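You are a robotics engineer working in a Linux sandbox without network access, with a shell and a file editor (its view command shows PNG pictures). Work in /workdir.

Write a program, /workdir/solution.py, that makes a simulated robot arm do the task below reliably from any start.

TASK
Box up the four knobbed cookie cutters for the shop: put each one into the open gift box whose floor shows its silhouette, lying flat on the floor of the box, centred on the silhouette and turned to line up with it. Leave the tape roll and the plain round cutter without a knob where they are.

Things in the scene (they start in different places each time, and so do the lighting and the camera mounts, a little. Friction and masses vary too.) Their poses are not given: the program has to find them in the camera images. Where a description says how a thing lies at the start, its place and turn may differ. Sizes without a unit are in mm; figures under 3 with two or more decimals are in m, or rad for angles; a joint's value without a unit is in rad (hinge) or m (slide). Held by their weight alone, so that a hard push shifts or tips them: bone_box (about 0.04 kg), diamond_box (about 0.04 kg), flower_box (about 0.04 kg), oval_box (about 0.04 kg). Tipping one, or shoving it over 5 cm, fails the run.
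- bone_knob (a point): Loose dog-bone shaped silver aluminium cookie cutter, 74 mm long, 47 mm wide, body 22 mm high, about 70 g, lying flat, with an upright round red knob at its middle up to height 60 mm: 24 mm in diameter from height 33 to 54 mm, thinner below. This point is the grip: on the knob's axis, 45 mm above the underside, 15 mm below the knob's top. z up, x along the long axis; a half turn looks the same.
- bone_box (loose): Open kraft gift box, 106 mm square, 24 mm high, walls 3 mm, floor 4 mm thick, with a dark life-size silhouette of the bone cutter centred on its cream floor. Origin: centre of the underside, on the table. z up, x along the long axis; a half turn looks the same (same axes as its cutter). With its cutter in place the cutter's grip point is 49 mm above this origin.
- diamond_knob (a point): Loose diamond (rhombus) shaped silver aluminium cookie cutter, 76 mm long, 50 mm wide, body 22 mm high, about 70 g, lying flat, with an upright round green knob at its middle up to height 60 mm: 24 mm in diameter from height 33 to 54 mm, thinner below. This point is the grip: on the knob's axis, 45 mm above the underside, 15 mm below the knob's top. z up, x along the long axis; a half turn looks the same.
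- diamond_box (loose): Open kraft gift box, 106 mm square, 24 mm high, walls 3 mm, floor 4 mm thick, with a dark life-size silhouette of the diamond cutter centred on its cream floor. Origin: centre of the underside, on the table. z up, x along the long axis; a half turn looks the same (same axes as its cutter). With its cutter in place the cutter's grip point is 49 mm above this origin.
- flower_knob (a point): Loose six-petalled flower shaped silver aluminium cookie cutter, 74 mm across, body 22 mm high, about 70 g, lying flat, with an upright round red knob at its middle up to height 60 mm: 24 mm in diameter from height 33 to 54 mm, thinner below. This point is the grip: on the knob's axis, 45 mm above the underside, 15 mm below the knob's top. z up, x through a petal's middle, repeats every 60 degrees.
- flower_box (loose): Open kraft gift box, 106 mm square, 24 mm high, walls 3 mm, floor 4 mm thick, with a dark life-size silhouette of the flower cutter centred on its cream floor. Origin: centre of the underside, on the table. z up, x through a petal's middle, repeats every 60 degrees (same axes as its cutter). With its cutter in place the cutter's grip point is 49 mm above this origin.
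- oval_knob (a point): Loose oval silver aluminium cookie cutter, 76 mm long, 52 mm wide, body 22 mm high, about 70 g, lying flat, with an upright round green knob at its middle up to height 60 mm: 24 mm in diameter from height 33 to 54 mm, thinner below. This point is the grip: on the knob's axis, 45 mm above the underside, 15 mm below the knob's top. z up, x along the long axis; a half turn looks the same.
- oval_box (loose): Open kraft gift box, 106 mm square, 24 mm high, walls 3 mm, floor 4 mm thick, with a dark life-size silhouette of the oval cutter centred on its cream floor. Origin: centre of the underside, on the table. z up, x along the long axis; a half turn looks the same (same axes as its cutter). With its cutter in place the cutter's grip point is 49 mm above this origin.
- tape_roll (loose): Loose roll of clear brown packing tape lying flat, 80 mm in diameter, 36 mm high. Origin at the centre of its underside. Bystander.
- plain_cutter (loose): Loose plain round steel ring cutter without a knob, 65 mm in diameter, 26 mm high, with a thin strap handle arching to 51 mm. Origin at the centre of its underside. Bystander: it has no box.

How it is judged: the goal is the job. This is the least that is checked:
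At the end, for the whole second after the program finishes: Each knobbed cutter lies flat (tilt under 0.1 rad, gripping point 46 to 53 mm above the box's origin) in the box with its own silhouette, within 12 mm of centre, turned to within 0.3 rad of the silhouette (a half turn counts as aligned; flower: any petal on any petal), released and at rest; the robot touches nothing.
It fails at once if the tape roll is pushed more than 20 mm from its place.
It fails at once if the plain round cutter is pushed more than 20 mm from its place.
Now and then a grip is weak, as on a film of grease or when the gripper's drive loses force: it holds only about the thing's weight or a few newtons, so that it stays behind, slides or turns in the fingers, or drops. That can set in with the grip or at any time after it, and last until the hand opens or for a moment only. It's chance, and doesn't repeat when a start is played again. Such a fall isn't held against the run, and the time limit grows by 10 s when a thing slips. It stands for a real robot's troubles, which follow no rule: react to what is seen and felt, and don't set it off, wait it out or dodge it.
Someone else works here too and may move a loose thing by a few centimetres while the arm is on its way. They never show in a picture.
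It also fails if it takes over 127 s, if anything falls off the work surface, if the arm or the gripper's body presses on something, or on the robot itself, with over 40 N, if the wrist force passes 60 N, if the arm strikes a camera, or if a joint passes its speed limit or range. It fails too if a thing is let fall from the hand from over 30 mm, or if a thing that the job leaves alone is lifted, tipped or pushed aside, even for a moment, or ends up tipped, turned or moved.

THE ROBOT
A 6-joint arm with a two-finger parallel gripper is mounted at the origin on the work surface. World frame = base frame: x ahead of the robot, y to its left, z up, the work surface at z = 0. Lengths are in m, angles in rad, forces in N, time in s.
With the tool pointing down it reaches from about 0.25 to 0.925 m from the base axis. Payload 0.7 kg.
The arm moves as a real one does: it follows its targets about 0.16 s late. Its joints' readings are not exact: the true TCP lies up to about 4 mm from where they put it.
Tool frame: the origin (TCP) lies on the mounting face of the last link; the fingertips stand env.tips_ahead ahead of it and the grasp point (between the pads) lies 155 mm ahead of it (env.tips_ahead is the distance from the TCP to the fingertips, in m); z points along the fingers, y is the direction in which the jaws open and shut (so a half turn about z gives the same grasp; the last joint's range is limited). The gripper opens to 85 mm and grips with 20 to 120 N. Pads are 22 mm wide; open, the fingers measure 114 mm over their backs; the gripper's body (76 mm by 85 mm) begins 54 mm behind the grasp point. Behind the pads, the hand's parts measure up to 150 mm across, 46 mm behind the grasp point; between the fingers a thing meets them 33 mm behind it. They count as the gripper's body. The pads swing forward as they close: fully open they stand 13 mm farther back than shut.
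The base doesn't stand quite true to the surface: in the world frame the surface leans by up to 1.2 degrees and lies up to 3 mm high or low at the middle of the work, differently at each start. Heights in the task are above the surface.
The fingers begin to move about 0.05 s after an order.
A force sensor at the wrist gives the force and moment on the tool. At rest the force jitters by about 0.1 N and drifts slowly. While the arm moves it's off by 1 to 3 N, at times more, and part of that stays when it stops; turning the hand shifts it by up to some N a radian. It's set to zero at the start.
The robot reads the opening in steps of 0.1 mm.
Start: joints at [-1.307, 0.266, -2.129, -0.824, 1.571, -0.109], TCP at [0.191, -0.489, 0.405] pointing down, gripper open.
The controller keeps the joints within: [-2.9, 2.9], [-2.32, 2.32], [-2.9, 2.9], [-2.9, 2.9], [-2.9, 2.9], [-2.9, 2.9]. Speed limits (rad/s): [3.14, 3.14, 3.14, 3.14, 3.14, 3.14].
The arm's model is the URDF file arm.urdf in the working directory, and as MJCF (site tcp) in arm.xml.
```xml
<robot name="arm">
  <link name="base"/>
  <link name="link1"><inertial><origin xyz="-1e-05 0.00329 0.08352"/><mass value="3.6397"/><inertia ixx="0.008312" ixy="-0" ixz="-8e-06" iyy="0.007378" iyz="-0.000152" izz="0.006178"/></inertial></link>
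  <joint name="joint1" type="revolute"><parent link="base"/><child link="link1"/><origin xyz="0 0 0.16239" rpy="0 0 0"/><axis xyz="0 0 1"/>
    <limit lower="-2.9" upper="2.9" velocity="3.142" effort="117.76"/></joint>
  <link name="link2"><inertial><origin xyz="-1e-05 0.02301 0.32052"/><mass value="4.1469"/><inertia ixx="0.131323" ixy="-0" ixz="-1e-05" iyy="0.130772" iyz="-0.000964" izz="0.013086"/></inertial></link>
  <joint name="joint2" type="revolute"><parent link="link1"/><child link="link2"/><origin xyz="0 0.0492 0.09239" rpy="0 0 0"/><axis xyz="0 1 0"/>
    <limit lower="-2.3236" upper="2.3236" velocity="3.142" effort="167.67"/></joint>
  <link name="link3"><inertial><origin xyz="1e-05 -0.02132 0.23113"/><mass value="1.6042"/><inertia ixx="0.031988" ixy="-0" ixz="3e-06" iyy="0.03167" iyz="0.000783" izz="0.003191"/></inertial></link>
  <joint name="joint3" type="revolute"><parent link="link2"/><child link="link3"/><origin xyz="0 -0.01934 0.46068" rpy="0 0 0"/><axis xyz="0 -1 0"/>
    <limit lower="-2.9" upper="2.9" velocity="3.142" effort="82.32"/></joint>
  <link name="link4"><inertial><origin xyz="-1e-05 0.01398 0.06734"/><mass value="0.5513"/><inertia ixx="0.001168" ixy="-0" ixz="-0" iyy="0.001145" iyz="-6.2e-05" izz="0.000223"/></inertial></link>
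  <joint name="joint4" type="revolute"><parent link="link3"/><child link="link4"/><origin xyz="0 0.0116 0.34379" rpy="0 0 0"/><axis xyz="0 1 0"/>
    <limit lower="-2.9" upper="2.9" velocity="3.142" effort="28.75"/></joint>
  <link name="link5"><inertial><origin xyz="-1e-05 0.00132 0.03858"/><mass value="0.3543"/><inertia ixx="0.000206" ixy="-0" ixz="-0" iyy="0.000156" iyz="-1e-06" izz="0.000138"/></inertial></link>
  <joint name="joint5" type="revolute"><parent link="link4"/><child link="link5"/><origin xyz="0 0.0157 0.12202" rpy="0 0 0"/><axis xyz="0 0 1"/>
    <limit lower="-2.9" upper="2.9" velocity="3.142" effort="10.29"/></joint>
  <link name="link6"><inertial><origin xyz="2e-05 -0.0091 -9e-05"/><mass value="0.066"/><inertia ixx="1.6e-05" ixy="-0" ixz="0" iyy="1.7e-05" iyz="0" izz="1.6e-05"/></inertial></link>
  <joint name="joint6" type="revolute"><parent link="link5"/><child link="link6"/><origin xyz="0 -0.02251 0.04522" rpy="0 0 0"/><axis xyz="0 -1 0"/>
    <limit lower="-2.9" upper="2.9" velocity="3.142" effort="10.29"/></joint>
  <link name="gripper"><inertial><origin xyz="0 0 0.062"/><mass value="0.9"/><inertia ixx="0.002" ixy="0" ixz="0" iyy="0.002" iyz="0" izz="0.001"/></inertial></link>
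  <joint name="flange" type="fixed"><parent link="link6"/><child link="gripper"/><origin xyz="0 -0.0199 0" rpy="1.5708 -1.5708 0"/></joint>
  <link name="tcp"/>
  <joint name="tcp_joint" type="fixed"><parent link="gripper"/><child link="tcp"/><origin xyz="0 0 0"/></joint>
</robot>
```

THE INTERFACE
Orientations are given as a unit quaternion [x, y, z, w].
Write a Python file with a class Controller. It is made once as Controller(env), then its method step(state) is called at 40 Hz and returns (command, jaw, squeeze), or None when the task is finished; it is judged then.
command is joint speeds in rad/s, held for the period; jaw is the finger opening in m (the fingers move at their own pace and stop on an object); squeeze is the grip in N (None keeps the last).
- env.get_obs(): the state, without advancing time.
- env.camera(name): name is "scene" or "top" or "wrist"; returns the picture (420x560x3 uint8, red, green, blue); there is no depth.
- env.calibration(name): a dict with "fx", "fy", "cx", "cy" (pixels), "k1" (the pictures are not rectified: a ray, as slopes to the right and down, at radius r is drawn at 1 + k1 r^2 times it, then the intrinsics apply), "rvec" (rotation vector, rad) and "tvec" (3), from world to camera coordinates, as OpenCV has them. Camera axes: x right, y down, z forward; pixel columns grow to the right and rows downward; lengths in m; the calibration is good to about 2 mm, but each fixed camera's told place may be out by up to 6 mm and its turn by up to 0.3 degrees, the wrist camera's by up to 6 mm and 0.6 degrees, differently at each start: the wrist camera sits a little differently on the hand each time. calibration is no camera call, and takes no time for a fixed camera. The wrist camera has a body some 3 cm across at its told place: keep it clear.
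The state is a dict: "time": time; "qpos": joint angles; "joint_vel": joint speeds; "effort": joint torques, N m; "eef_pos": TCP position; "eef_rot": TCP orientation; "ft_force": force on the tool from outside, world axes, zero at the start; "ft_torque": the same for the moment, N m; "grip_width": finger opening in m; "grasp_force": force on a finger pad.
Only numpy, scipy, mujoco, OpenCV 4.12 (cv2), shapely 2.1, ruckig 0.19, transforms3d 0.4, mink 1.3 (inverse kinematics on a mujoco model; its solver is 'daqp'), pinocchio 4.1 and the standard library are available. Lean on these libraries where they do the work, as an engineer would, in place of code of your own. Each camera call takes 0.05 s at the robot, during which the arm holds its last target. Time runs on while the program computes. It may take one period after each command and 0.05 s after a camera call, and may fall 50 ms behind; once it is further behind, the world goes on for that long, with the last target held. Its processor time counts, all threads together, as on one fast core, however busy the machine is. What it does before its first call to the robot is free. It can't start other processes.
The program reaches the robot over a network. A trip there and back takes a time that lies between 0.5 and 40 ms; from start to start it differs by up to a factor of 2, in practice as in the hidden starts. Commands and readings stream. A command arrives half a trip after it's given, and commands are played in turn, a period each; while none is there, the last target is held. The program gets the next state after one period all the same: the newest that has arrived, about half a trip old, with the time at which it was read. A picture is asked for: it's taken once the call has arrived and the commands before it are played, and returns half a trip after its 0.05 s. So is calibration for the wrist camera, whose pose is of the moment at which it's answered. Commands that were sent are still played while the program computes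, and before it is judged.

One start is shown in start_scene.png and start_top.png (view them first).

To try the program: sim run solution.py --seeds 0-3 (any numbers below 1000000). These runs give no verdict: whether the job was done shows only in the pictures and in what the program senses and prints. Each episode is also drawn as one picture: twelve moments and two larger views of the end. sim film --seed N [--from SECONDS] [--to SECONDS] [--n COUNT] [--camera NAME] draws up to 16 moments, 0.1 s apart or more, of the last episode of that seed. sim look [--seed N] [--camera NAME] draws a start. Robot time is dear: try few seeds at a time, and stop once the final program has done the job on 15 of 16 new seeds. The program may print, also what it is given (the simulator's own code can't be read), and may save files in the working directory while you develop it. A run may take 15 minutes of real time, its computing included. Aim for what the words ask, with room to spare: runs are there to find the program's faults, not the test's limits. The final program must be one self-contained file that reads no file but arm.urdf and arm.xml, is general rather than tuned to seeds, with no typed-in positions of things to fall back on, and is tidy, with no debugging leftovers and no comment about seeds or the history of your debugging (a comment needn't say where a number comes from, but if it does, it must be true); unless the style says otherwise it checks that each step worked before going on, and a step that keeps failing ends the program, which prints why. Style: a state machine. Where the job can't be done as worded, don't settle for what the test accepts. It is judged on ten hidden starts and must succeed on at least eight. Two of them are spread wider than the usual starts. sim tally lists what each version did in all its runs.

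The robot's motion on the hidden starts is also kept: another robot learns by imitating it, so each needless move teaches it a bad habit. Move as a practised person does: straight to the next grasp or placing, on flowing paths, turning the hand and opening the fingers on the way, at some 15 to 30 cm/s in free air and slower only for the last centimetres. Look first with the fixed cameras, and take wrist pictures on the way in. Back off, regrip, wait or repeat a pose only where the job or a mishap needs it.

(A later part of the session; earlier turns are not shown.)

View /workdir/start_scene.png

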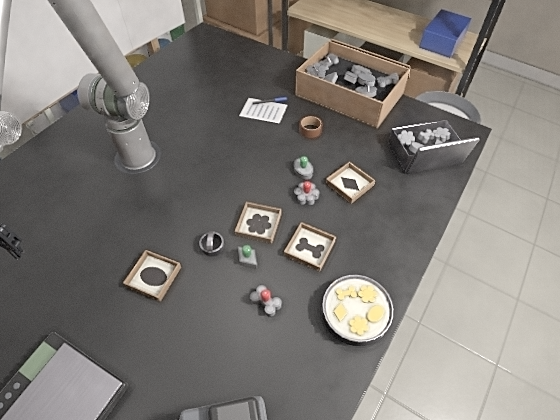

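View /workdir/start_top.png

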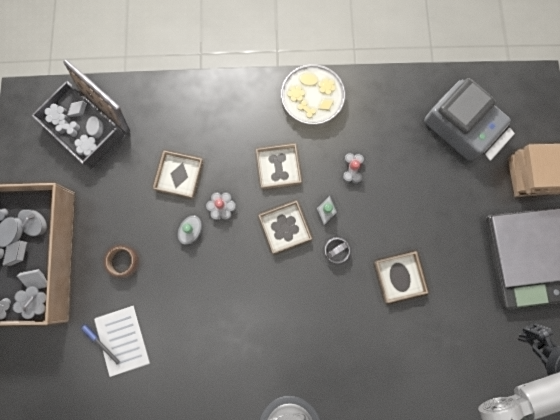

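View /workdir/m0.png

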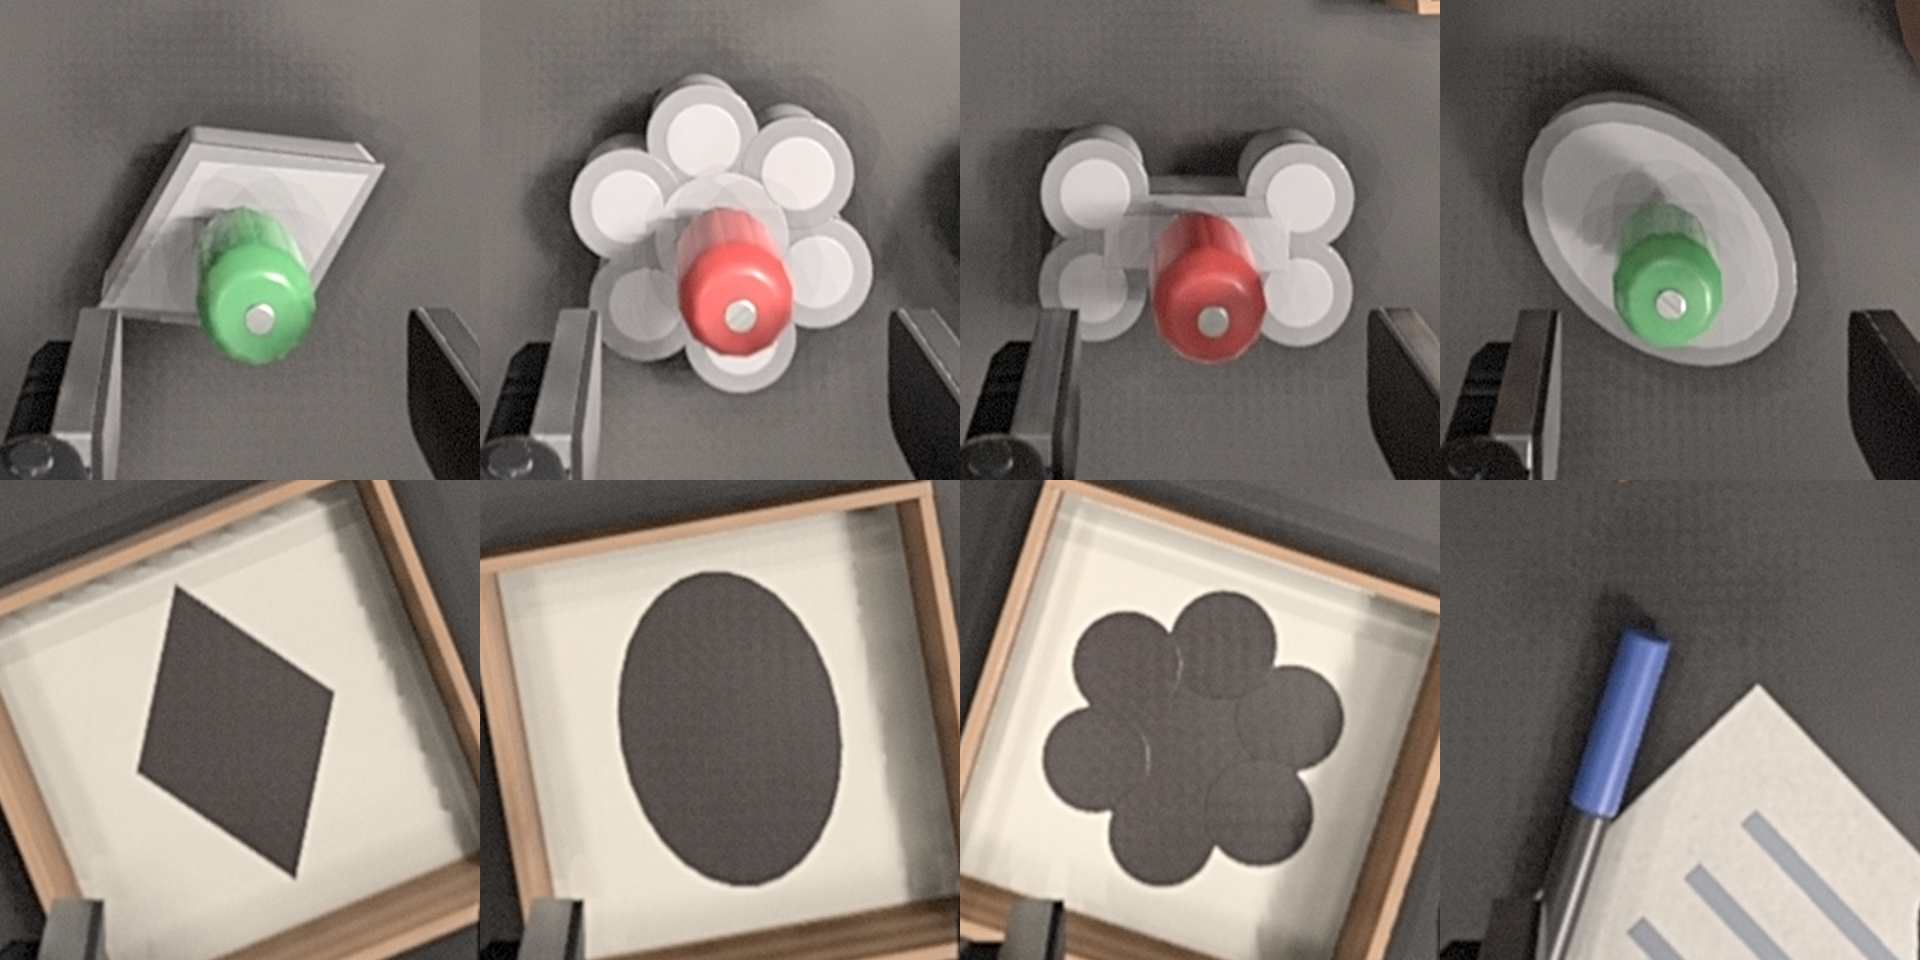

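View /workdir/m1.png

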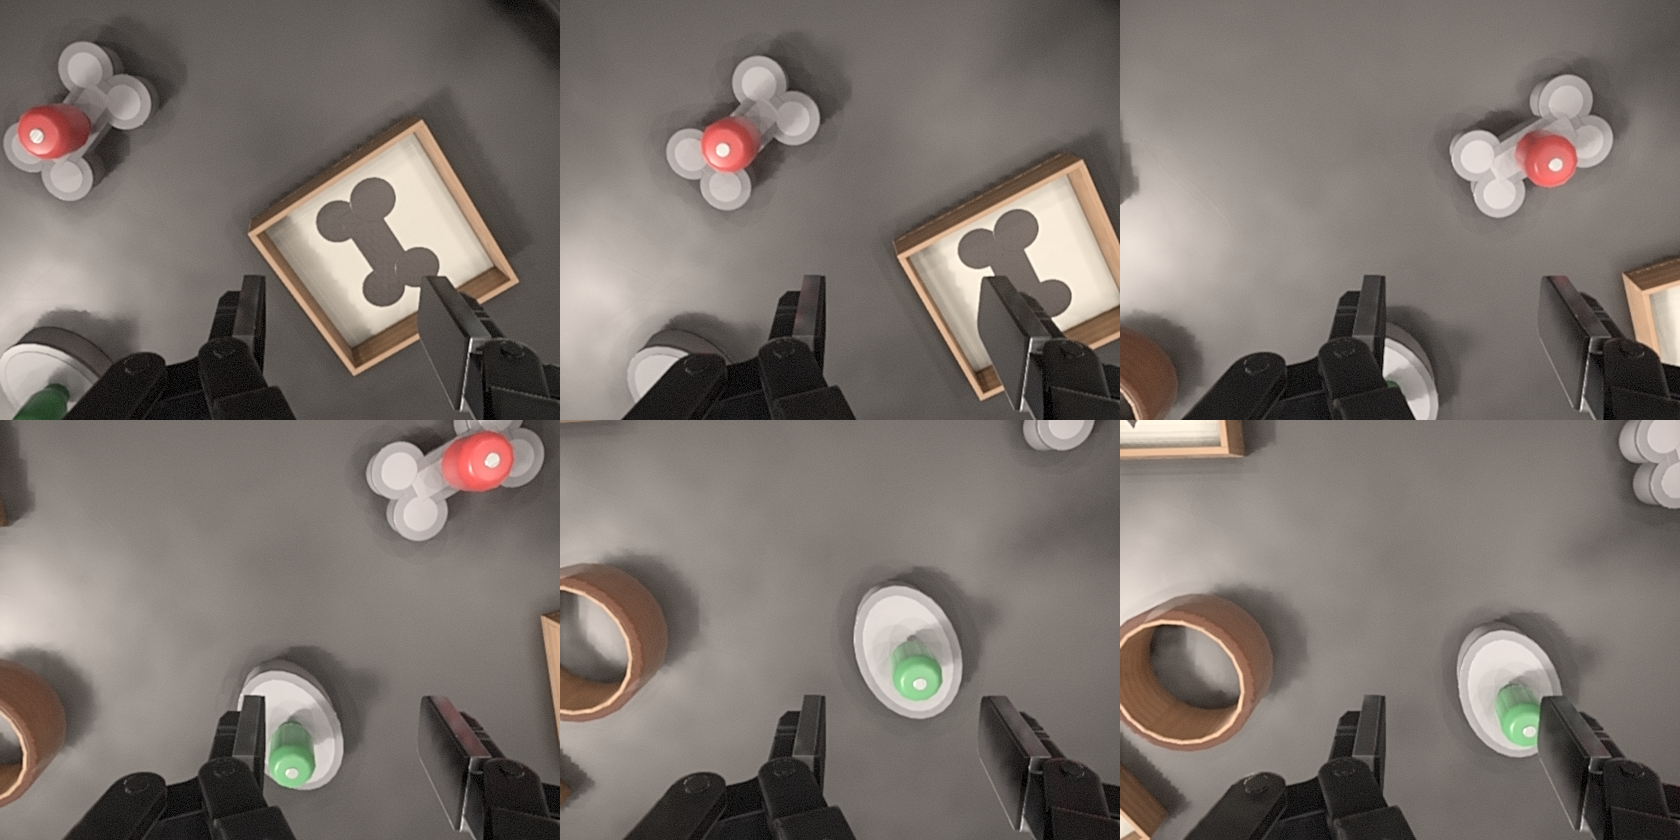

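```bash
cd /workdir; cat > vis.py <<'E'
"""Box four knobbed cookie cutters, each on its own silhouette.

The fixed cameras give the layout. Wrist pictures taken on the way in correct it: outline
models of the cutters and boxes are fitted to the edges in the picture. A state machine
(Controller) sets the goals of a jerk-limited hand motion (Motion) and checks every step.

A pose is a 4x4 matrix. The origin of a cutter or a box is the centre of its underside.
"""
import itertools
from collections import namedtuple
from pathlib import Path

import cv2
import mujoco
import numpy as np
import ruckig
import shapely
from numpy.lib.stride_tricks import sliding_window_view
from scipy.interpolate import CubicHermiteSpline
from scipy.spatial.transform import Rotation
from shapely import affinity

cv2.setNumThreads(1)

# The things.
COLOUR = {"bone": "red", "flower": "red", "diamond": "green", "oval": "green"}
SYMMETRY = {"bone": np.pi, "flower": np.pi / 3, "diamond": np.pi, "oval": np.pi}
BODY_TOP, KNOB_TOP, KNOB_RADIUS, SCREW_RADIUS = 0.022, 0.060, 0.012, 0.003
BOX_INNER, BOX_FLOOR, BOX_RIM = 0.050, 0.004, 0.024

# The robot.
PERIOD = 0.025
GRASP_AHEAD = 0.155
REACH = (0.25, 0.88)


# ---------------------------------------------------------------- geometry

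def pose(position=(0, 0, 0), rotvec=(0, 0, 0)):
    matrix = np.eye(4)
    matrix[:3, :3] = cv2.Rodrigues(np.array(rotvec, float))[0]
    matrix[:3, 3] = position
    return matrix


def turned(matrix, angle):
    """The pose turned about its own z axis."""
    return matrix @ pose(rotvec=(0, 0, angle))


def transform(matrix, points):
    """Points (n, 3) moved by one pose, or by each of a stack of poses."""
    return np.asarray(points) @ np.swapaxes(matrix[..., :3, :3], -1, -2) + matrix[..., None, :3, 3]


def on_axis(matrix, height):
    return matrix[:3, 3] + height * matrix[:3, 2]


def yaw_of(matrix):
    return np.arctan2(matrix[1, 0], matrix[0, 0])


def tilt_of(matrix):
    return np.arccos(np.clip(matrix[2, 2], -1, 1))


def wrap(angle, period=2 * np.pi):
    return (angle + period / 2) % period - period / 2


def distance(a, b):
    """Horizontal distance between two points."""
    return np.hypot(a[0] - b[0], a[1] - b[1])


def circle(radius, height, count=12):
    angles = np.linspace(0, 2 * np.pi, count, endpoint=False)
    return np.c_[radius * np.cos(angles), radius * np.sin(angles), np.full(count, height)]


# ---------------------------------------------------------------- edge models

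# Points on edges, unit tangents, and the brightness step to the tangent's right:
# +1 brighter, -1 darker, 0 either.
Edges = namedtuple("Edges", "points tangents steps")


def join(*parts):
    return Edges(*(np.concatenate(field) for field in zip(*parts)))


def edges_along(shape, height, step, spacing=0.003):
    """Edges round a flat shape; step is the change of brightness on leaving it."""
    parts = []
    for polygon in shapely.get_parts(shape):
        ring = shapely.orient_polygons(polygon).exterior
        count = int(ring.length / spacing)
        along = (np.arange(count) + 0.5) * ring.length / count
        here, ahead = (shapely.get_coordinates(ring.interpolate(along + d)) for d in (0, 1e-5))
        parts.append(Edges(np.c_[here, np.full(count, height)],
                           np.c_[(ahead - here) / 1e-5, np.zeros(count)], np.full(count, step)))
    return join(*parts)


def outline(name, inset=0.0):
    """A cutter from above; with an inset, the lighter plate inside its rim."""
    def disc(x, y, radius):
        return shapely.Point(x, y).buffer(radius - inset)

    if name == "bone":
        lobes = [disc(x, y, 0.0125) for x in (-0.0245, 0.0245) for y in (-0.011, 0.011)]
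        bar = shapely.box(-0.0245, -0.010, 0.0245, 0.010)
        return shapely.union_all(lobes if inset else lobes + [bar])
    if name == "flower":
        petals = [disc(x, y, 0.013) for x, y, _ in circle(0.024, 0, 6)]
        return shapely.union_all(petals if inset else petals + [disc(0, 0, 0.02)])
    if name == "oval":
        return affinity.scale(shapely.Point(0, 0).buffer(1), 0.038 - inset, 0.026 - inset)
    length, width = 0.038 - 1.5 * inset, 0.025 - inset
    return shapely.Polygon([(length, 0), (0, width), (-length, 0), (0, -width)])


CUTTER_RIM = {name: edges_along(outline(name), BODY_TOP, 0) for name in COLOUR}
CUTTER_EDGES = {name: join(CUTTER_RIM[name], edges_along(outline(name, 0.004), BODY_TOP, -1))
                for name in COLOUR}
CUTTER_BODY = {name: np.r_[rim.points, rim.points * [1, 1, 0]] for name, rim in CUTTER_RIM.items()}
KNOB_BODY = np.r_[circle(KNOB_RADIUS, 0.032), circle(KNOB_RADIUS, KNOB_TOP)]
SILHOUETTE = {name: edges_along(outline(name), BOX_FLOOR, 1, 0.004) for name in COLOUR}
FLOOR_BORDER = edges_along(shapely.box(-BOX_INNER, -BOX_INNER, BOX_INNER, BOX_INNER),
                           BOX_FLOOR, -1, 0.005)


def floor_border(box, eye):
    """Where the cream floor ends as seen from eye: at a wall's foot, or behind its rim."""
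    points, tangents, steps = FLOOR_BORDER
    outward = np.cross(tangents, [0, 0, 1])
    points = points.copy()
    points[outward @ transform(np.linalg.inv(box), [eye])[0] > BOX_INNER, 2] = BOX_RIM
    return Edges(points, tangents, steps)


# ---------------------------------------------------------------- pictures

Fit = namedtuple("Fit", "pose quality")


class View:
    """A picture with its camera model; fits edge models to it."""

    def __init__(self, image, lens, camera_pose):
        self.image = image
        self.focal = np.array([lens["fx"], lens["fy"]])
        self.centre = np.array([lens["cx"], lens["cy"]])
        self.k1 = lens["k1"]
        self.place_camera(camera_pose)
        # Blue sets the cream floor apart from both the kraft walls and the silhouette.
        self.blue = cv2.GaussianBlur(image[..., 2].astype(np.float32), (0, 0), 0.7)
        self.hidden = np.zeros(image.shape[:2], np.uint8)
        self.gradients = {}

    def place_camera(self, camera_pose):
        self.camera = camera_pose
        self.from_world = np.linalg.inv(camera_pose)
        self.eye = camera_pose[:3, 3]

    def project(self, points):
        local = points @ self.from_world[:3, :3].T + self.from_world[:3, 3]
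        slopes = local[..., :2] / np.maximum(local[..., 2:], 0.01)
        radius2 = np.minimum(slopes[..., :1] ** 2 + slopes[..., 1:] ** 2, 2.0)
        return slopes * (1 + self.k1 * radius2) * self.focal + self.centre

    def point_at(self, pixel, height):
        """Where a pixel's ray meets a level plane."""
        drawn = slopes = (np.asarray(pixel) - self.centre) / self.focal
        for _ in range(4):
            slopes = drawn / (1 + self.k1 * slopes @ slopes)
        ray = self.camera[:3, :3] @ np.r_[slopes, 1]
        return self.eye + ray * (height - self.eye[2]) / ray[2]

    def scale_at(self, point):
        """Pixels per metre at a point."""
        return self.focal[0] / max(transform(self.from_world, [point])[0, 2], 0.01)

    def covered(self, solids, margin=3):
        """A mask of what is hidden, with these convex solids in the way as well."""
        mask = self.hidden.copy()
        for solid in solids:
            hull = cv2.convexHull(self.project(solid).round().astype(np.int32))
            cv2.fillConvexPoly(mask, hull, 1)
            cv2.polylines(mask, [hull], True, 1, 2 * margin)
        return mask

    def visible(self, pixels, mask):
        rows, cols = mask.shape
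        u, v = np.moveaxis(pixels.round().astype(int), -1, 0)
        inside = (u > 2) & (u < cols - 3) & (v > 2) & (v < rows - 3)
        return inside & (mask[v.clip(0, rows - 1), u.clip(0, cols - 1)] == 0)

    def draw(self, edges, poses):
        """The pixels of a model's edges and the normals towards their right-hand side."""
        pixels = self.project(transform(poses, edges.points))
        along = self.project(transform(poses, edges.points + 1e-4 * edges.tangents)) - pixels
        along /= np.hypot(along[..., :1], along[..., 1:]) + 1e-12
        return pixels, along[..., ::-1] * [-1, 1]

    def gradient(self, level):
        """Brightness gradients at a pyramid level, saturating at unit length."""
        if level not in self.gradients:
            image = self.blue
            for _ in range(level):
                image = cv2.pyrDown(image)
            gx, gy = (cv2.Sobel(image, cv2.CV_32F, *order, scale=1 / 8) for order in ((1, 0), (0, 1)))
            self.gradients[level] = np.stack([gx, gy]) / np.sqrt(gx * gx + gy * gy + 16)
        return self.gradients[level]

    def search(self, edges, poses, radius, level, mask):
        """The best of some poses, each also shifted sideways by up to radius (m)."""
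        poses, size = np.array(poses), 2 ** level
        origin = poses[0, :3, 3]
        reach = min(int(round(radius * self.scale_at(origin) / size)), 40)
        field = self.gradient(level) * (mask[::size, ::size] == 0)
        pad = 2 * reach + 1
        field = np.pad(field, ((0, 0), (pad, pad), (pad, pad)))
        windows = sliding_window_view(field, (pad, pad), axis=(1, 2))
        pixels, normals = self.draw(edges, poses)
        corner = (pixels / size).round().astype(int) + pad - reach
        u = corner[..., 0].clip(0, windows.shape[2] - 1)
        v = corner[..., 1].clip(0, windows.shape[1] - 1)
        normals = normals.astype(np.float32)[..., None, None]
        across = windows[0][v, u] * normals[:, :, 0] + windows[1][v, u] * normals[:, :, 1]
        strength = np.abs(across)
        scores = (np.einsum("n,pnij->pij", edges.steps.astype(np.float32), across * strength)
                  + np.einsum("n,pnij->pij", (edges.steps == 0).astype(np.float32), strength ** 2))
        index, row, col = np.unravel_index(scores.argmax(), scores.shape)
        best = poses[index].copy()
        shift = size * np.array([col - reach, row - reach])
        best[:3, 3] = self.point_at(self.project(best[:3, 3]) + shift, best[2, 3])
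        return Fit(best, scores.max() / len(edges.steps))

    def edge_offsets(self, pixels, normals, steps, span):
        """For each pixel, the distance along its normal to the best edge, and its contrast."""
        ticks = np.arange(-span - 2, span + 3)
        where = (pixels[:, None] + ticks[:, None] * normals[:, None]).astype(np.float32)
        profile = cv2.remap(self.blue, where, None, cv2.INTER_LINEAR, borderMode=cv2.BORDER_REPLICATE)
        slope = (profile[:, 2:] - profile[:, :-2]) / 2
        slope = np.where(steps[:, None] == 0, np.abs(slope), slope * steps[:, None])
        ticks = ticks[2:-2]
        peak = (slope[:, 1:-1] / (1 + (ticks / span) ** 2)).argmax(1)
        before, at, after = (slope[np.arange(len(peak)), peak + k] for k in range(3))
        fine = 0.5 * (after - before) / np.maximum(2 * at - before - after, 1e-3)
        return ticks[peak] + fine.clip(-1, 1), at

    def refine(self, edges, start, slack, mask, spans, anchor=None):
        """Robust Gauss-Newton fit of a pose; its quality is the share of visible edges matched.

        slack: how far the start may be out, in x, y, z and about the three world axes.
        anchor: a model point with the pixel at which it is seen.
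        """
        def moved(change):
            matrix = pose(start[:3, 3] + change[:3], change[3:])
            matrix[:3, :3] = matrix[:3, :3] @ start[:3, :3]
            return matrix

        change, small = np.zeros(6), 1e-5
        for span in spans:
            pixels, normals = self.draw(edges, moved(change))
            seen = self.visible(pixels, mask)
            if seen.sum() < 0.2 * len(seen):
                return Fit(start, 0.0)
            offsets, contrast = self.edge_offsets(pixels, normals, edges.steps, span)
            nudged = np.array([moved(change + step) for step in small * np.eye(6)])
            rows = ((self.project(transform(nudged, edges.points)) - pixels) * normals).sum(2).T / small
            weights = seen * (contrast / 6).clip(0, 1) / (1 + (offsets / (0.3 * span)) ** 2)
            normal = rows.T @ (rows * weights[:, None]) + np.diag(1 / np.square(slack))
            pull = rows.T @ (offsets * weights) - change / np.square(slack)
            if anchor is not None:
                drawn = self.project(transform(moved(change), [anchor[0]]))[0]
                rows = (self.project(transform(nudged, [anchor[0]]))[:, 0] - drawn).T / small
                normal += 10 * rows.T @ rows
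                pull += 10 * rows.T @ (anchor[1] - drawn)
            change += np.linalg.solve(normal, pull)
        matched = (np.abs(offsets) < 0.6 * spans[-1]) & (contrast > 2)
        return Fit(moved(change), matched[seen].mean())

    def knobs(self, colour, height):
        """Blobs of a knob's colour and size: (position at that height, blob mask, mask's corner)."""
        red, green, blue = cv2.split(self.image.astype(np.float32))
        if colour == "red":
            tinted = (red - green > 0.22 * red + 6) & (green - blue < 0.3 * (red - green))
        else:
            tinted = (green - red > 0.12 * green + 5) & (green - blue > 0.08 * green + 3)
        _, labels, stats, centres = cv2.connectedComponentsWithStats(tinted.astype(np.uint8))
        found = []
        for label in np.flatnonzero(stats[1:, 4] > 12) + 1:
            left, top, width, rows, area = stats[label]
            position = self.point_at(centres[label], height)
            if 0.3 < area / (np.pi * (KNOB_RADIUS * self.scale_at(position)) ** 2) < 3.5:
                blob = labels[top:top + rows, left:left + width] == label
                found.append((position, blob, np.array([left, top])))
        return found


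# ---------------------------------------------------------------- finding things

def flat_turns(name, position, step):
    return [pose(position, (0, 0, angle)) for angle in np.arange(0, SYMMETRY[name] - 1e-6, step)]


def box_edges(view, name, box):
    return join(SILHOUETTE[name], floor_border(box, view.eye))


def box_candidates(view, count=10):
    """Places within reach where a dark middle has a bright ring round it."""
    cell = 0.004
    x, y = np.meshgrid(np.arange(0, REACH[1], cell), np.arange(-REACH[1], REACH[1], cell))
    pixels = view.project(np.dstack([x, y, np.full_like(x, BOX_FLOOR)])).astype(np.float32)
    plan = cv2.remap(view.blue, pixels, None, cv2.INTER_LINEAR)
    dx, dy = np.mgrid[-12:13, -12:13] * cell
    radius, sector = np.hypot(dx, dy), np.floor(np.arctan2(dy, dx) / (np.pi / 2)) % 4
    ring = (radius > 0.032) & (radius < 0.046)
    means = [cv2.filter2D(plan, -1, part / part.sum())
             for part in [radius < 0.011] + [ring & (sector == k) for k in range(4)]]
    contrast = np.min(means[1:], axis=0) - means[0]
    contrast[(np.hypot(x, y) < REACH[0]) | (np.hypot(x, y) > REACH[1])] = -np.inf
    places = []
    for _ in range(count):
        best = np.unravel_index(contrast.argmax(), contrast.shape)
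        places.append(np.array([x[best], y[best], 0.0]))
        contrast[np.hypot(x - x[best], y - y[best]) < 0.04] = -np.inf
    return places


def assign(names, fits, least):
    """Give each name a candidate of its own; fits[name] holds one Fit per candidate."""
    count = len(fits[names[0]])
    order = max(itertools.permutations(range(count), len(names)), default=(),
                key=lambda order: sum(fits[name][k].quality for name, k in zip(names, order)))
    return {name: fits[name][k].pose for name, k in zip(names, order) if fits[name][k].quality > least}


def survey_boxes(view, names):
    """The poses of empty boxes in a fixed camera's picture."""
    places = box_candidates(view, 8)
    fits = {name: [] for name in names}
    for name, place in itertools.product(names, places):
        rough = view.search(SILHOUETTE[name], flat_turns(name, place, 0.13), 0.010, 0, view.hidden)
        # The flower repeats more often than its square box does.
        turns = [turned(rough.pose, k * SYMMETRY[name]) for k in range(round(np.pi / SYMMETRY[name]))]
        whole = max((view.search(box_edges(view, name, box), [box], 0.0, 0, view.hidden) for box in turns),
                    key=lambda fit: fit.quality)
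        fits[name].append(Fit(whole.pose, rough.quality + 0.3 * whole.quality))
    return {name: view.refine(box_edges(view, name, box), box, FAR_SLACK, view.hidden, (2, 2, 2)).pose
            for name, box in assign(names, fits, 0.7).items()}


FAR_SLACK = (0.01, 0.01, 1e-4, 1e-3, 1e-3, 0.2)
BOX_SLACK = (0.02, 0.02, 0.01, 0.01, 0.01, 0.2)
CUTTER_SLACK = (0.02, 0.02, 0.01, 0.1, 0.1, 0.2)


def far_cutter(view, name, knob):
    """A flat cutter under a knob that a fixed camera sees."""
    foot = knob - [0, 0, KNOB_MIDDLE]
    mask = view.covered([KNOB_BODY + foot], 0)
    return view.search(CUTTER_RIM[name], flat_turns(name, foot, 0.1), 0.004, 0, mask)


KNOB_MIDDLE = 0.050


def find_screw(view, blob, corner, scale):
    """The pixel of the bare screw on a knob's top, or None."""
    radius = SCREW_RADIUS * scale
    reach = int(2.2 * radius)
    spread = np.hypot(*np.mgrid[-reach:reach + 1, -reach:reach + 1]) / radius
    hole, ring = spread < 0.9, (spread > 1.25) & (spread < 2.1)
    match = cv2.filter2D(blob.astype(np.float32), -1, ring / ring.sum() - hole / hole.sum(),
                         borderType=cv2.BORDER_CONSTANT)
    if match.max() < 0.6:
        return None
    best = np.array(np.unravel_index(match.argmax(), match.shape))
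    near = np.argwhere(match > 0.85 * match.max())
    return near[np.linalg.norm(near - best, axis=1) < radius].mean(0)[::-1] + corner


def near_cutter(view, name, screw, expected):
    """A cutter's pose in a wrist picture, hung from the pixel of its screw."""
    top = np.array([0, 0, KNOB_TOP])
    edges = CUTTER_EDGES[name]
    sparse = Edges(*(field[::2] for field in edges))

    def attempt(leans, rises, turn_step):
        turns = np.array(flat_turns(name, -top, turn_step))
        tops = [view.point_at(screw, on_axis(expected, KNOB_TOP)[2] + rise) for rise in rises]
        poses = np.concatenate([pose(point, lean) @ turns for point in tops for lean in leans])
        fit = view.search(sparse, poses, 0.0, 1, view.hidden)
        for spans in ((6, 4), (3, 2, 2)):
            mask = view.covered([transform(fit.pose, KNOB_BODY)])
            fit = view.refine(edges, fit.pose, CUTTER_SLACK, mask, spans, (top, screw))
        return fit

    lean = np.cross([0, 0, 1], expected[:3, 2])
    fit = attempt([lean], np.arange(-0.015, 0.016, 0.005), 0.07)
    if fit.quality < 0.6:
        leans = [(x, y, 0) for x, y in itertools.product(np.arange(-0.6, 0.61, 0.1), repeat=2)
                 if np.hypot(x, y) < 0.65]
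        fit = max(fit, attempt(leans, (0.0, 0.012, 0.024), 0.16), key=lambda fit: fit.quality)
    return fit


def near_box(view, name, expected, radius, mask):
    """A box's pose in a wrist picture, within radius of where it is expected."""
    edges = box_edges(view, name, expected)
    turns = [turned(expected, angle) for angle in np.arange(-0.5, 0.51, 0.1)]
    box = view.search(edges, turns, radius, 2, mask).pose
    for spans in ((12, 8), (5, 3, 2)):
        box, quality = view.refine(box_edges(view, name, box), box, BOX_SLACK, mask, spans)
    return Fit(box, quality)
E
cat > t1.py <<'E'
import pickle,glob,time
from vis import *
np.set_printoptions(precision=4,suppress=True,linewidth=150)
def cp(c): return np.linalg.inv(pose(c['tvec'],c['rvec']))
def T(o): return pose(o['eef_pos'],Rotation.from_quat(o['eef_rot']).as_rotvec())
def ov(v,e,p,im,s=1,col=(0,0,255)):
    for u in v.project(transform(p,e.points)): cv2.circle(im,tuple(((u+.5)*s).astype(int).tolist()),1,col,-1)
if __name__=='__main__':
 for f in sorted(glob.glob('data/w*')):
    d=pickle.load(open(f,'rb'))
    t=time.process_time()
    v=View(d['top'],d['cal']['top'],cp(d['cal']['top']))
    B=survey_boxes(v,list(COLOUR));C={}
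    for col in('red','green'):
        K=v.knobs(col,.05);names=[n for n in COLOUR if COLOUR[n]==col]
        fits={n:[far_cutter(v,n,k[0]) for k in K] for n in names};print({n:[round(float(x.quality),2) for x in fits[n]] for n in names})
        C.update(assign(names,fits,0))
    print(time.process_time()-t)
    mount=np.linalg.inv(T(d['o']))@cp(d['cal']['wrist'])
    for n in COLOUR:
      for kind,E in(('cut',C[n]),('box',B[n])):
        print(n,kind,E[:3,3],yaw_of(E))
        for p in d['pics']:
            v=View(p['im'],d['cal']['wrist'],T(p['o1'])@mount)
            u=v.project(E[:3,3])
            if not(100<u[0]<460 and 60<u[1]<270): continue
            t=time.process_time()
            if kind=='cut':
                K=v.knobs(COLOUR[n],.05)
                if not K: continue
                k=min(K,key=lambda k:distance(k[0],E[:3,3]));s=find_screw(v,k[1],k[2],v.scale_at(k[0]))
                if s is None: print('noscrew');continue
                F=near_cutter(v,n,s,E)
            else: F=near_box(v,n,E,.045,v.hidden)
            vel=(p['o1']['eef_pos']-p['o0']['eef_pos'])/(p['o1']['time']-p['o0']['time'])
            print('   ',p['tag'],F.pose[:3,3],F.pose[:2,2],round(yaw_of(F.pose),3),round(F.quality,2),'vel',vel,round(p['o1']['time']-p['o0']['time'],3),'ms',round((time.process_time()-t)*1e3))
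E
python3 t1.py
```

```text
{'bone': [0.78, 0.72], 'flower': [0.63, 0.88]}
{'diamond': [0.8, 0.56], 'oval': [0.64, 0.96]}
0.24476621600000015
bone cut [ 0.573  -0.0401  0.    ] 1.5
    mov [ 0.585  -0.0317  0.012 ] [-0.0056 -0.0072] 1.496 0.74 vel [0.1769 0.139  0.0035] 0.067 ms 23
    mov [ 0.5861 -0.0323  0.013 ] [-0.0064 -0.0067] 1.496 0.7 vel [0.1964 0.149  0.0015] 0.058 ms 22
    khi [ 0.5783 -0.0383  0.0126] [0.0037 0.0008] 1.479 0.8 vel [ 0.0005  0.0008 -0.0008] 0.067 ms 21
    klo [ 0.5782 -0.0388  0.0109] [0.0026 0.0003] 1.479 0.66 vel [-0.0021 -0.     -0.0009] 0.058 ms 20
    mov [ 0.5801 -0.0302  0.013 ] [0.0016 0.0007] 1.49 0.8 vel [0.0265 0.1285 0.0144] 0.067 ms 19
    mov [ 0.5809 -0.025   0.0115] [0.0013 0.0023] 1.5 0.79 vel [ 0.0413  0.1969 -0.0017] 0.067 ms 20
bone box [0.4902 0.0958 0.    ] 2.897774184199519
Traceback (most recent call last):
  File "/workdir/t1.py", line 21, in <module>
    for kind,E in(('cut',C[n]),('box',B[n])):
                                      ~^^^
KeyError: 'flower'
```

```bash
cd /workdir; sed -i 's/    return {name: view.refine(box_edges(view, name, box), box, FAR/    print({n:[round(float(x.quality),2) for x in fits[n]] for n in names})\n&/' vis.py; sed -i 's/fits, 0.7).items/fits, 0.3).items/' vis.py; python3 t1.py
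```

```text
{'bone': [0.15, 0.51, 0.46, 0.54, 0.6, 0.23, 0.44, 1.14], 'flower': [0.18, 0.45, 0.34, 0.56, 0.42, 0.22, 0.34, 0.61], 'diamond': [0.32, 0.75, 0.56, 0.6, 0.64, 0.24, 0.58, 0.51], 'oval': [0.24, 0.68, 0.66, 1.25, 0.55, 0.22, 0.71, 0.51]}
{'bone': [0.78, 0.72], 'flower': [0.63, 0.88]}
{'diamond': [0.8, 0.56], 'oval': [0.64, 0.96]}
0.175385868
bone cut [ 0.573  -0.0401  0.    ] 1.5
    mov [ 0.585  -0.0317  0.012 ] [-0.0056 -0.0072] 1.496 0.74 vel [0.1769 0.139  0.0035] 0.067 ms 13
    mov [ 0.5861 -0.0323  0.013 ] [-0.0064 -0.0067] 1.496 0.7 vel [0.1964 0.149  0.0015] 0.058 ms 12
    khi [ 0.5783 -0.0383  0.0126] [0.0037 0.0008] 1.479 0.8 vel [ 0.0005  0.0008 -0.0008] 0.067 ms 13
    klo [ 0.5782 -0.0388  0.0109] [0.0026 0.0003] 1.479 0.66 vel [-0.0021 -0.     -0.0009] 0.058 ms 13
    mov [ 0.5801 -0.0302  0.013 ] [0.0016 0.0007] 1.49 0.8 vel [0.0265 0.1285 0.0144] 0.067 ms 13
    mov [ 0.5809 -0.025   0.0115] [0.0013 0.0023] 1.5 0.79 vel [ 0.0413  0.1969 -0.0017] 0.067 ms 13
bone box [0.4902 0.0958 0.    ] 2.897774184199519
flower cut [ 0.4427 -0.1451  0.    ] 0.9
    khi [ 0.4476 -0.1433  0.0122] [-0.0011 -0.0057] 0.918 0.83 vel [-0.0013 -0.0009  0.0004] 0.067 ms 11
    klo [ 0.4476 -0.1437  0.0105] [-0.0021 -0.0046] 0.919 0.78 vel [-0.      0.0001 -0.0032] 0.067 ms 10
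    mov [ 0.459  -0.1345  0.0121] [ 0.0003 -0.0032] 0.939 0.84 vel [0.1769 0.139  0.0035] 0.067 ms 11
flower box [ 0.3024 -0.5529  0.    ] -0.0028549069018028467
diamond cut [ 0.5991 -0.2783  0.    ] 1.6
    mov [ 0.6072 -0.2682  0.0163] [-0.0068 -0.0167] 1.626 0.97 vel [0.1022 0.2258 0.0042] 0.058 ms 12
    mov [ 0.6089 -0.2653  0.0165] [-0.0047 -0.0148] 1.626 0.98 vel [0.0972 0.2159 0.0022] 0.067 ms 11
    khi [ 0.6044 -0.276   0.0159] [ 0.0016 -0.0083] 1.607 0.94 vel [-0.0002 -0.0001  0.0008] 0.058 ms 12
    klo [ 0.6044 -0.2764  0.0143] [ 0.0007 -0.0066] 1.609 0.85 vel [0.0001 0.0003 0.0003] 0.067 ms 11
    mov [ 0.6132 -0.2628  0.0158] [ 0.0029 -0.0011] 1.634 0.85 vel [0.132  0.2054 0.0108] 0.067 ms 11
diamond box [ 0.4843 -0.5284  0.    ] 2.6069630135780466
oval cut [0.4085 0.3664 0.    ] 1.6
    khi [0.4066 0.3711 0.0062] [0.0065 0.0064] 1.572 0.85 vel [-0.0009  0.0007  0.0001] 0.067 ms 12
    klo [0.4071 0.3707 0.0047] [0.0065 0.0091] 1.578 0.8 vel [ 0.0003  0.0003 -0.0016] 0.058 ms 12
    mov [0.3981 0.3786 0.0062] [0.0048 0.0092] 1.595 0.87 vel [-0.1318  0.1191  0.0047] 0.067 ms 12
    mov [0.3947 0.3817 0.005 ] [-0.0008  0.0098] 1.604 0.88 vel [-0.1821  0.1539 -0.0005] 0.067 ms 12
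oval box [ 0.6792 -0.1513  0.    ] 3.1109361070497874
    mov [ 0.6874 -0.1344  0.006 ] [-0.0044  0.0611] 3.125 0.73 vel [0.132  0.2054 0.0108] 0.067 ms 38
    mov [ 0.6854 -0.1392  0.0039] [-0.0055  0.0143] 3.12 0.59 vel [ 0.1258  0.1938 -0.0043] 0.058 ms 15
    bhi [ 0.6807 -0.15    0.0043] [ 0.0745 -0.0114] 3.099 0.58 vel [ 0.0002  0.     -0.0003] 0.067 ms 15
    mov [ 0.6736 -0.15    0.005 ] [ 0.0632 -0.0137] 3.099 0.46 vel [-0.1435  0.012   0.0057] 0.058 ms 15
    mov [ 0.6665 -0.151   0.0028] [ 0.0066 -0.0084] 3.098 0.53 vel [-0.223   0.003  -0.0029] 0.067 ms 25
{'bone': [0.31, 0.75, 0.51, 0.56, 0.01, 0.01, 0.02, 0.02], 'flower': [0.34, 1.11, 0.58, 0.38, 0.01, 0.01, 0.02, 0.02], 'diamond': [1.17, 0.65, 0.65, 0.77, 0.02, 0.02, 0.01, 0.02], 'oval': [0.44, 0.63, 1.22, 0.53, 0.01, 0.02, 0.02, 0.02]}
{'bone': [0.74, 0.56], 'flower': [0.58, 0.82]}
{'diamond': [0.58, 0.88], 'oval': [0.97, 0.76]}
0.17257385399999992
bone cut [ 0.542  -0.3092  0.    ] 1.6
    mov [ 0.5304 -0.3313  0.0073] [ 0.007  -0.0072] 1.666 0.75 vel [0.2094 0.1302 0.0015] 0.075 ms 11
    khi [ 0.5229 -0.3367  0.0075] [ 0.0177 -0.0056] 1.646 0.72 vel [ 0.0003  0.     -0.0001] 0.067 ms 11
noscrew
    mov [ 0.5136 -0.3277  0.007 ] [ 0.0161 -0.0045] 1.654 0.74 vel [-0.1689  0.1645  0.    ] 0.067 ms 11
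bone box [0.4391 0.6855 0.    ] 2.4414241483897126
flower cut [0.4137 0.4274 0.    ] 0.0
    mov [0.4079 0.4307 0.0118] [ 0.0185 -0.0066] 0.003 0.7 vel [-0.005   0.2153  0.0038] 0.067 ms 9
    mov [0.4083 0.4357 0.0124] [ 0.0152 -0.0034] 0.011 0.82 vel [-0.0035  0.2464  0.0008] 0.075 ms 9
    khi [0.4096 0.424  0.0122] [0.0155 0.0003] -0.012 0.89 vel [ 0.0004  0.0002 -0.0009] 0.067 ms 8
    klo [0.4094 0.424  0.0111] [ 0.0169 -0.0011] -0.014 0.75 vel [-0.0018 -0.0014 -0.0009] 0.067 ms 8
flower box [0.4621 0.0907 0.    ] 0.23953653033373076
    bhi [0.4574 0.089  0.0004] [0.0726 0.0047] 0.215 0.5 vel [-0.0006  0.0006  0.0002] 0.067 ms 31
    mov [0.4629 0.092  0.0003] [ 0.0582 -0.0097] 0.216 0.57 vel [ 0.1188  0.0624 -0.0028] 0.067 ms 18
diamond cut [0.4181 0.2526 0.    ] 0.09999999999999999
    khi [0.4148 0.2513 0.0136] [0.0232 0.0019] 0.039 0.99 vel [-0.0008  0.      0.0003] 0.067 ms 13
    klo [0.4148 0.2512 0.0115] [0.0194 0.0007] 0.04 0.98 vel [-0.0002 -0.0001 -0.0033] 0.067 ms 12
    mov [0.4146 0.2638 0.0142] [0.0268 0.0075] 0.052 0.87 vel [-0.005   0.2153  0.0038] 0.067 ms 12
diamond box [ 0.6666 -0.0831  0.    ] 2.822727081484597
    bhi [ 0.6662 -0.0852  0.0028] [ 0.0107 -0.0441] 2.785 0.51 vel [ 0.0003 -0.0002 -0.0009] 0.067 ms 17
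    mov [ 0.6628 -0.0789  0.0091] [-0.0283 -0.0175] 2.797 0.72 vel [-0.0964  0.0815  0.0095] 0.075 ms 14
    mov [ 0.6613 -0.0773  0.0057] [-0.0145 -0.002 ] 2.803 0.73 vel [-0.1469  0.1238 -0.0019] 0.067 ms 14
oval cut [ 0.4318 -0.2014  0.    ] 0.0
    khi [ 0.4293 -0.2041  0.0088] [ 0.0156 -0.0116] -0.017 0.91 vel [-0.0009  0.0009  0.0003] 0.075 ms 10
    klo [ 0.4288 -0.2041  0.0071] [ 0.0209 -0.0111] -0.025 0.83 vel [-0.0001 -0.0001 -0.0032] 0.067 ms 10
    mov [ 0.4357 -0.2015  0.0089] [ 0.0177 -0.0088] -0.014 0.87 vel [0.116  0.0526 0.0138] 0.067 ms 12
    mov [ 0.4393 -0.1998  0.0078] [ 0.0243 -0.0041] -0.018 0.79 vel [ 0.1791  0.0805 -0.0012] 0.067 ms 10
oval box [0.6855 0.2151 0.    ] 3.0992283326433263
    bhi [0.6849 0.2169 0.0084] [-0.0001 -0.015 ] 3.074 0.65 vel [ 0.0006  0.0001 -0.0013] 0.067 ms 17
    mov [0.6781 0.2175 0.0079] [ 0.0059 -0.023 ] 3.079 0.64 vel [-0.1222  0.0179  0.0092] 0.075 ms 15
    mov [0.6746 0.2187 0.0103] [-0.0027 -0.041 ] 3.08 0.5 vel [-0.1898  0.0262 -0.0031] 0.067 ms 18
```

```bash
cd /workdir; cat > t2.py <<'E'
from t1 import *
d=pickle.load(open(sorted(glob.glob('data/w*'))[1],'rb'))
v=View(d['top'],d['cal']['top'],cp(d['cal']['top']))
print(box_candidates(v,8))
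B=survey_boxes(v,list(COLOUR));out=[]
mount=np.linalg.inv(T(d['o']))@cp(d['cal']['wrist'])
for n in('flower','diamond'):
  for p in d['pics']:
    v=View(p['im'],d['cal']['wrist'],T(p['o1'])@mount)
    if p['tag']=='bhi' and distance(p['o1']['eef_pos'],B[n][:3,3])<.03:
        F=near_box(v,n,B[n],.045,v.hidden);im=cv2.resize(p['im'][...,::-1],None,fx=3,fy=3)
        ov(v,box_edges(v,n,F.pose),F.pose,im,3);out.append(im[250:1050,550:1400])
cv2.imwrite('m0.png',np.hstack(out))
E
python3 t2.py
```

View /workdir/m0.png

```text
[array([ 0.668, -0.088,  0.   ]), array([0.464, 0.092, 0.   ]), array([0.688, 0.216, 0.   ]), array([0.448, 0.684, 0.   ]), array([0.   , 0.312, 0.   ]), array([0.  , 0.36, 0.  ]), array([0. , 0.4, 0. ]), array([0.   , 0.272, 0.   ])]
{'bone': [0.31, 0.75, 0.51, 0.56, 0.01, 0.01, 0.02, 0.02], 'flower': [0.34, 1.11, 0.58, 0.38, 0.01, 0.01, 0.02, 0.02], 'diamond': [1.17, 0.65, 0.65, 0.77, 0.02, 0.02, 0.01, 0.02], 'oval': [0.44, 0.63, 1.22, 0.53, 0.01, 0.02, 0.02, 0.02]}
```

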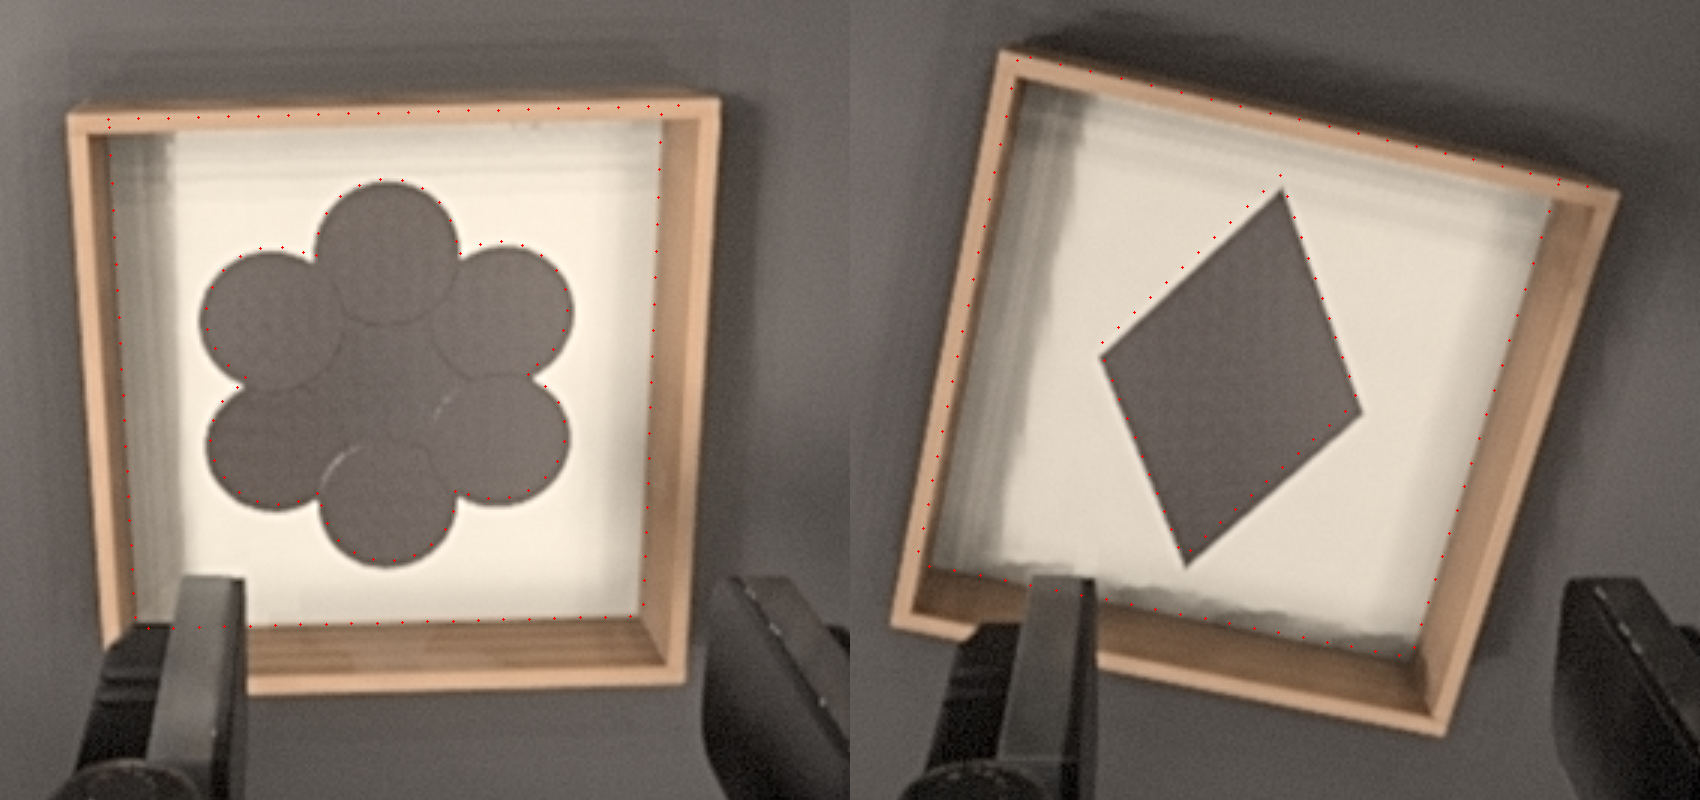

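```bash
cd /workdir; cat > t2.py <<'E'
from t1 import *
d=pickle.load(open(sorted(glob.glob('data/w*'))[1],'rb'))
view=View(d['top'],d['cal']['top'],cp(d['cal']['top']))
cell = 0.004
x, y = np.meshgrid(np.arange(0, REACH[1], cell), np.arange(-REACH[1], REACH[1], cell))
pixels = view.project(np.dstack([x, y, np.full_like(x, BOX_FLOOR)])).astype(np.float32)
plan = cv2.remap(view.blue, pixels, None, cv2.INTER_LINEAR)
dx, dy = np.mgrid[-12:13, -12:13] * cell
radius, sector = np.hypot(dx, dy), np.floor(np.arctan2(dy, dx) / (np.pi / 2)) % 4
ring = (radius > 0.032) & (radius < 0.046)
means = [cv2.filter2D(plan, -1, part / part.sum())
             for part in [radius < 0.011] + [ring & (sector == k) for k in range(4)]]
contrast = np.min(means[1:], axis=0) - means[0]
print(contrast.max(),[m.max() for m in means])
cv2.imwrite('m0.png',cv2.resize(np.hstack([plan,contrast+128]+means[:2]),None,fx=2,fy=2))
E
python3 t2.py
```

View /workdir/m0.png

```text
114.981865 [np.float32(250.00482), np.float32(248.06148), np.float32(245.396), np.float32(244.73557), np.float32(245.74973)]
[ WARN:0@0.614] global loadsave.cpp:1063 imwrite_ Unsupported depth image for selected encoder is fallbacked to CV_8U.
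```

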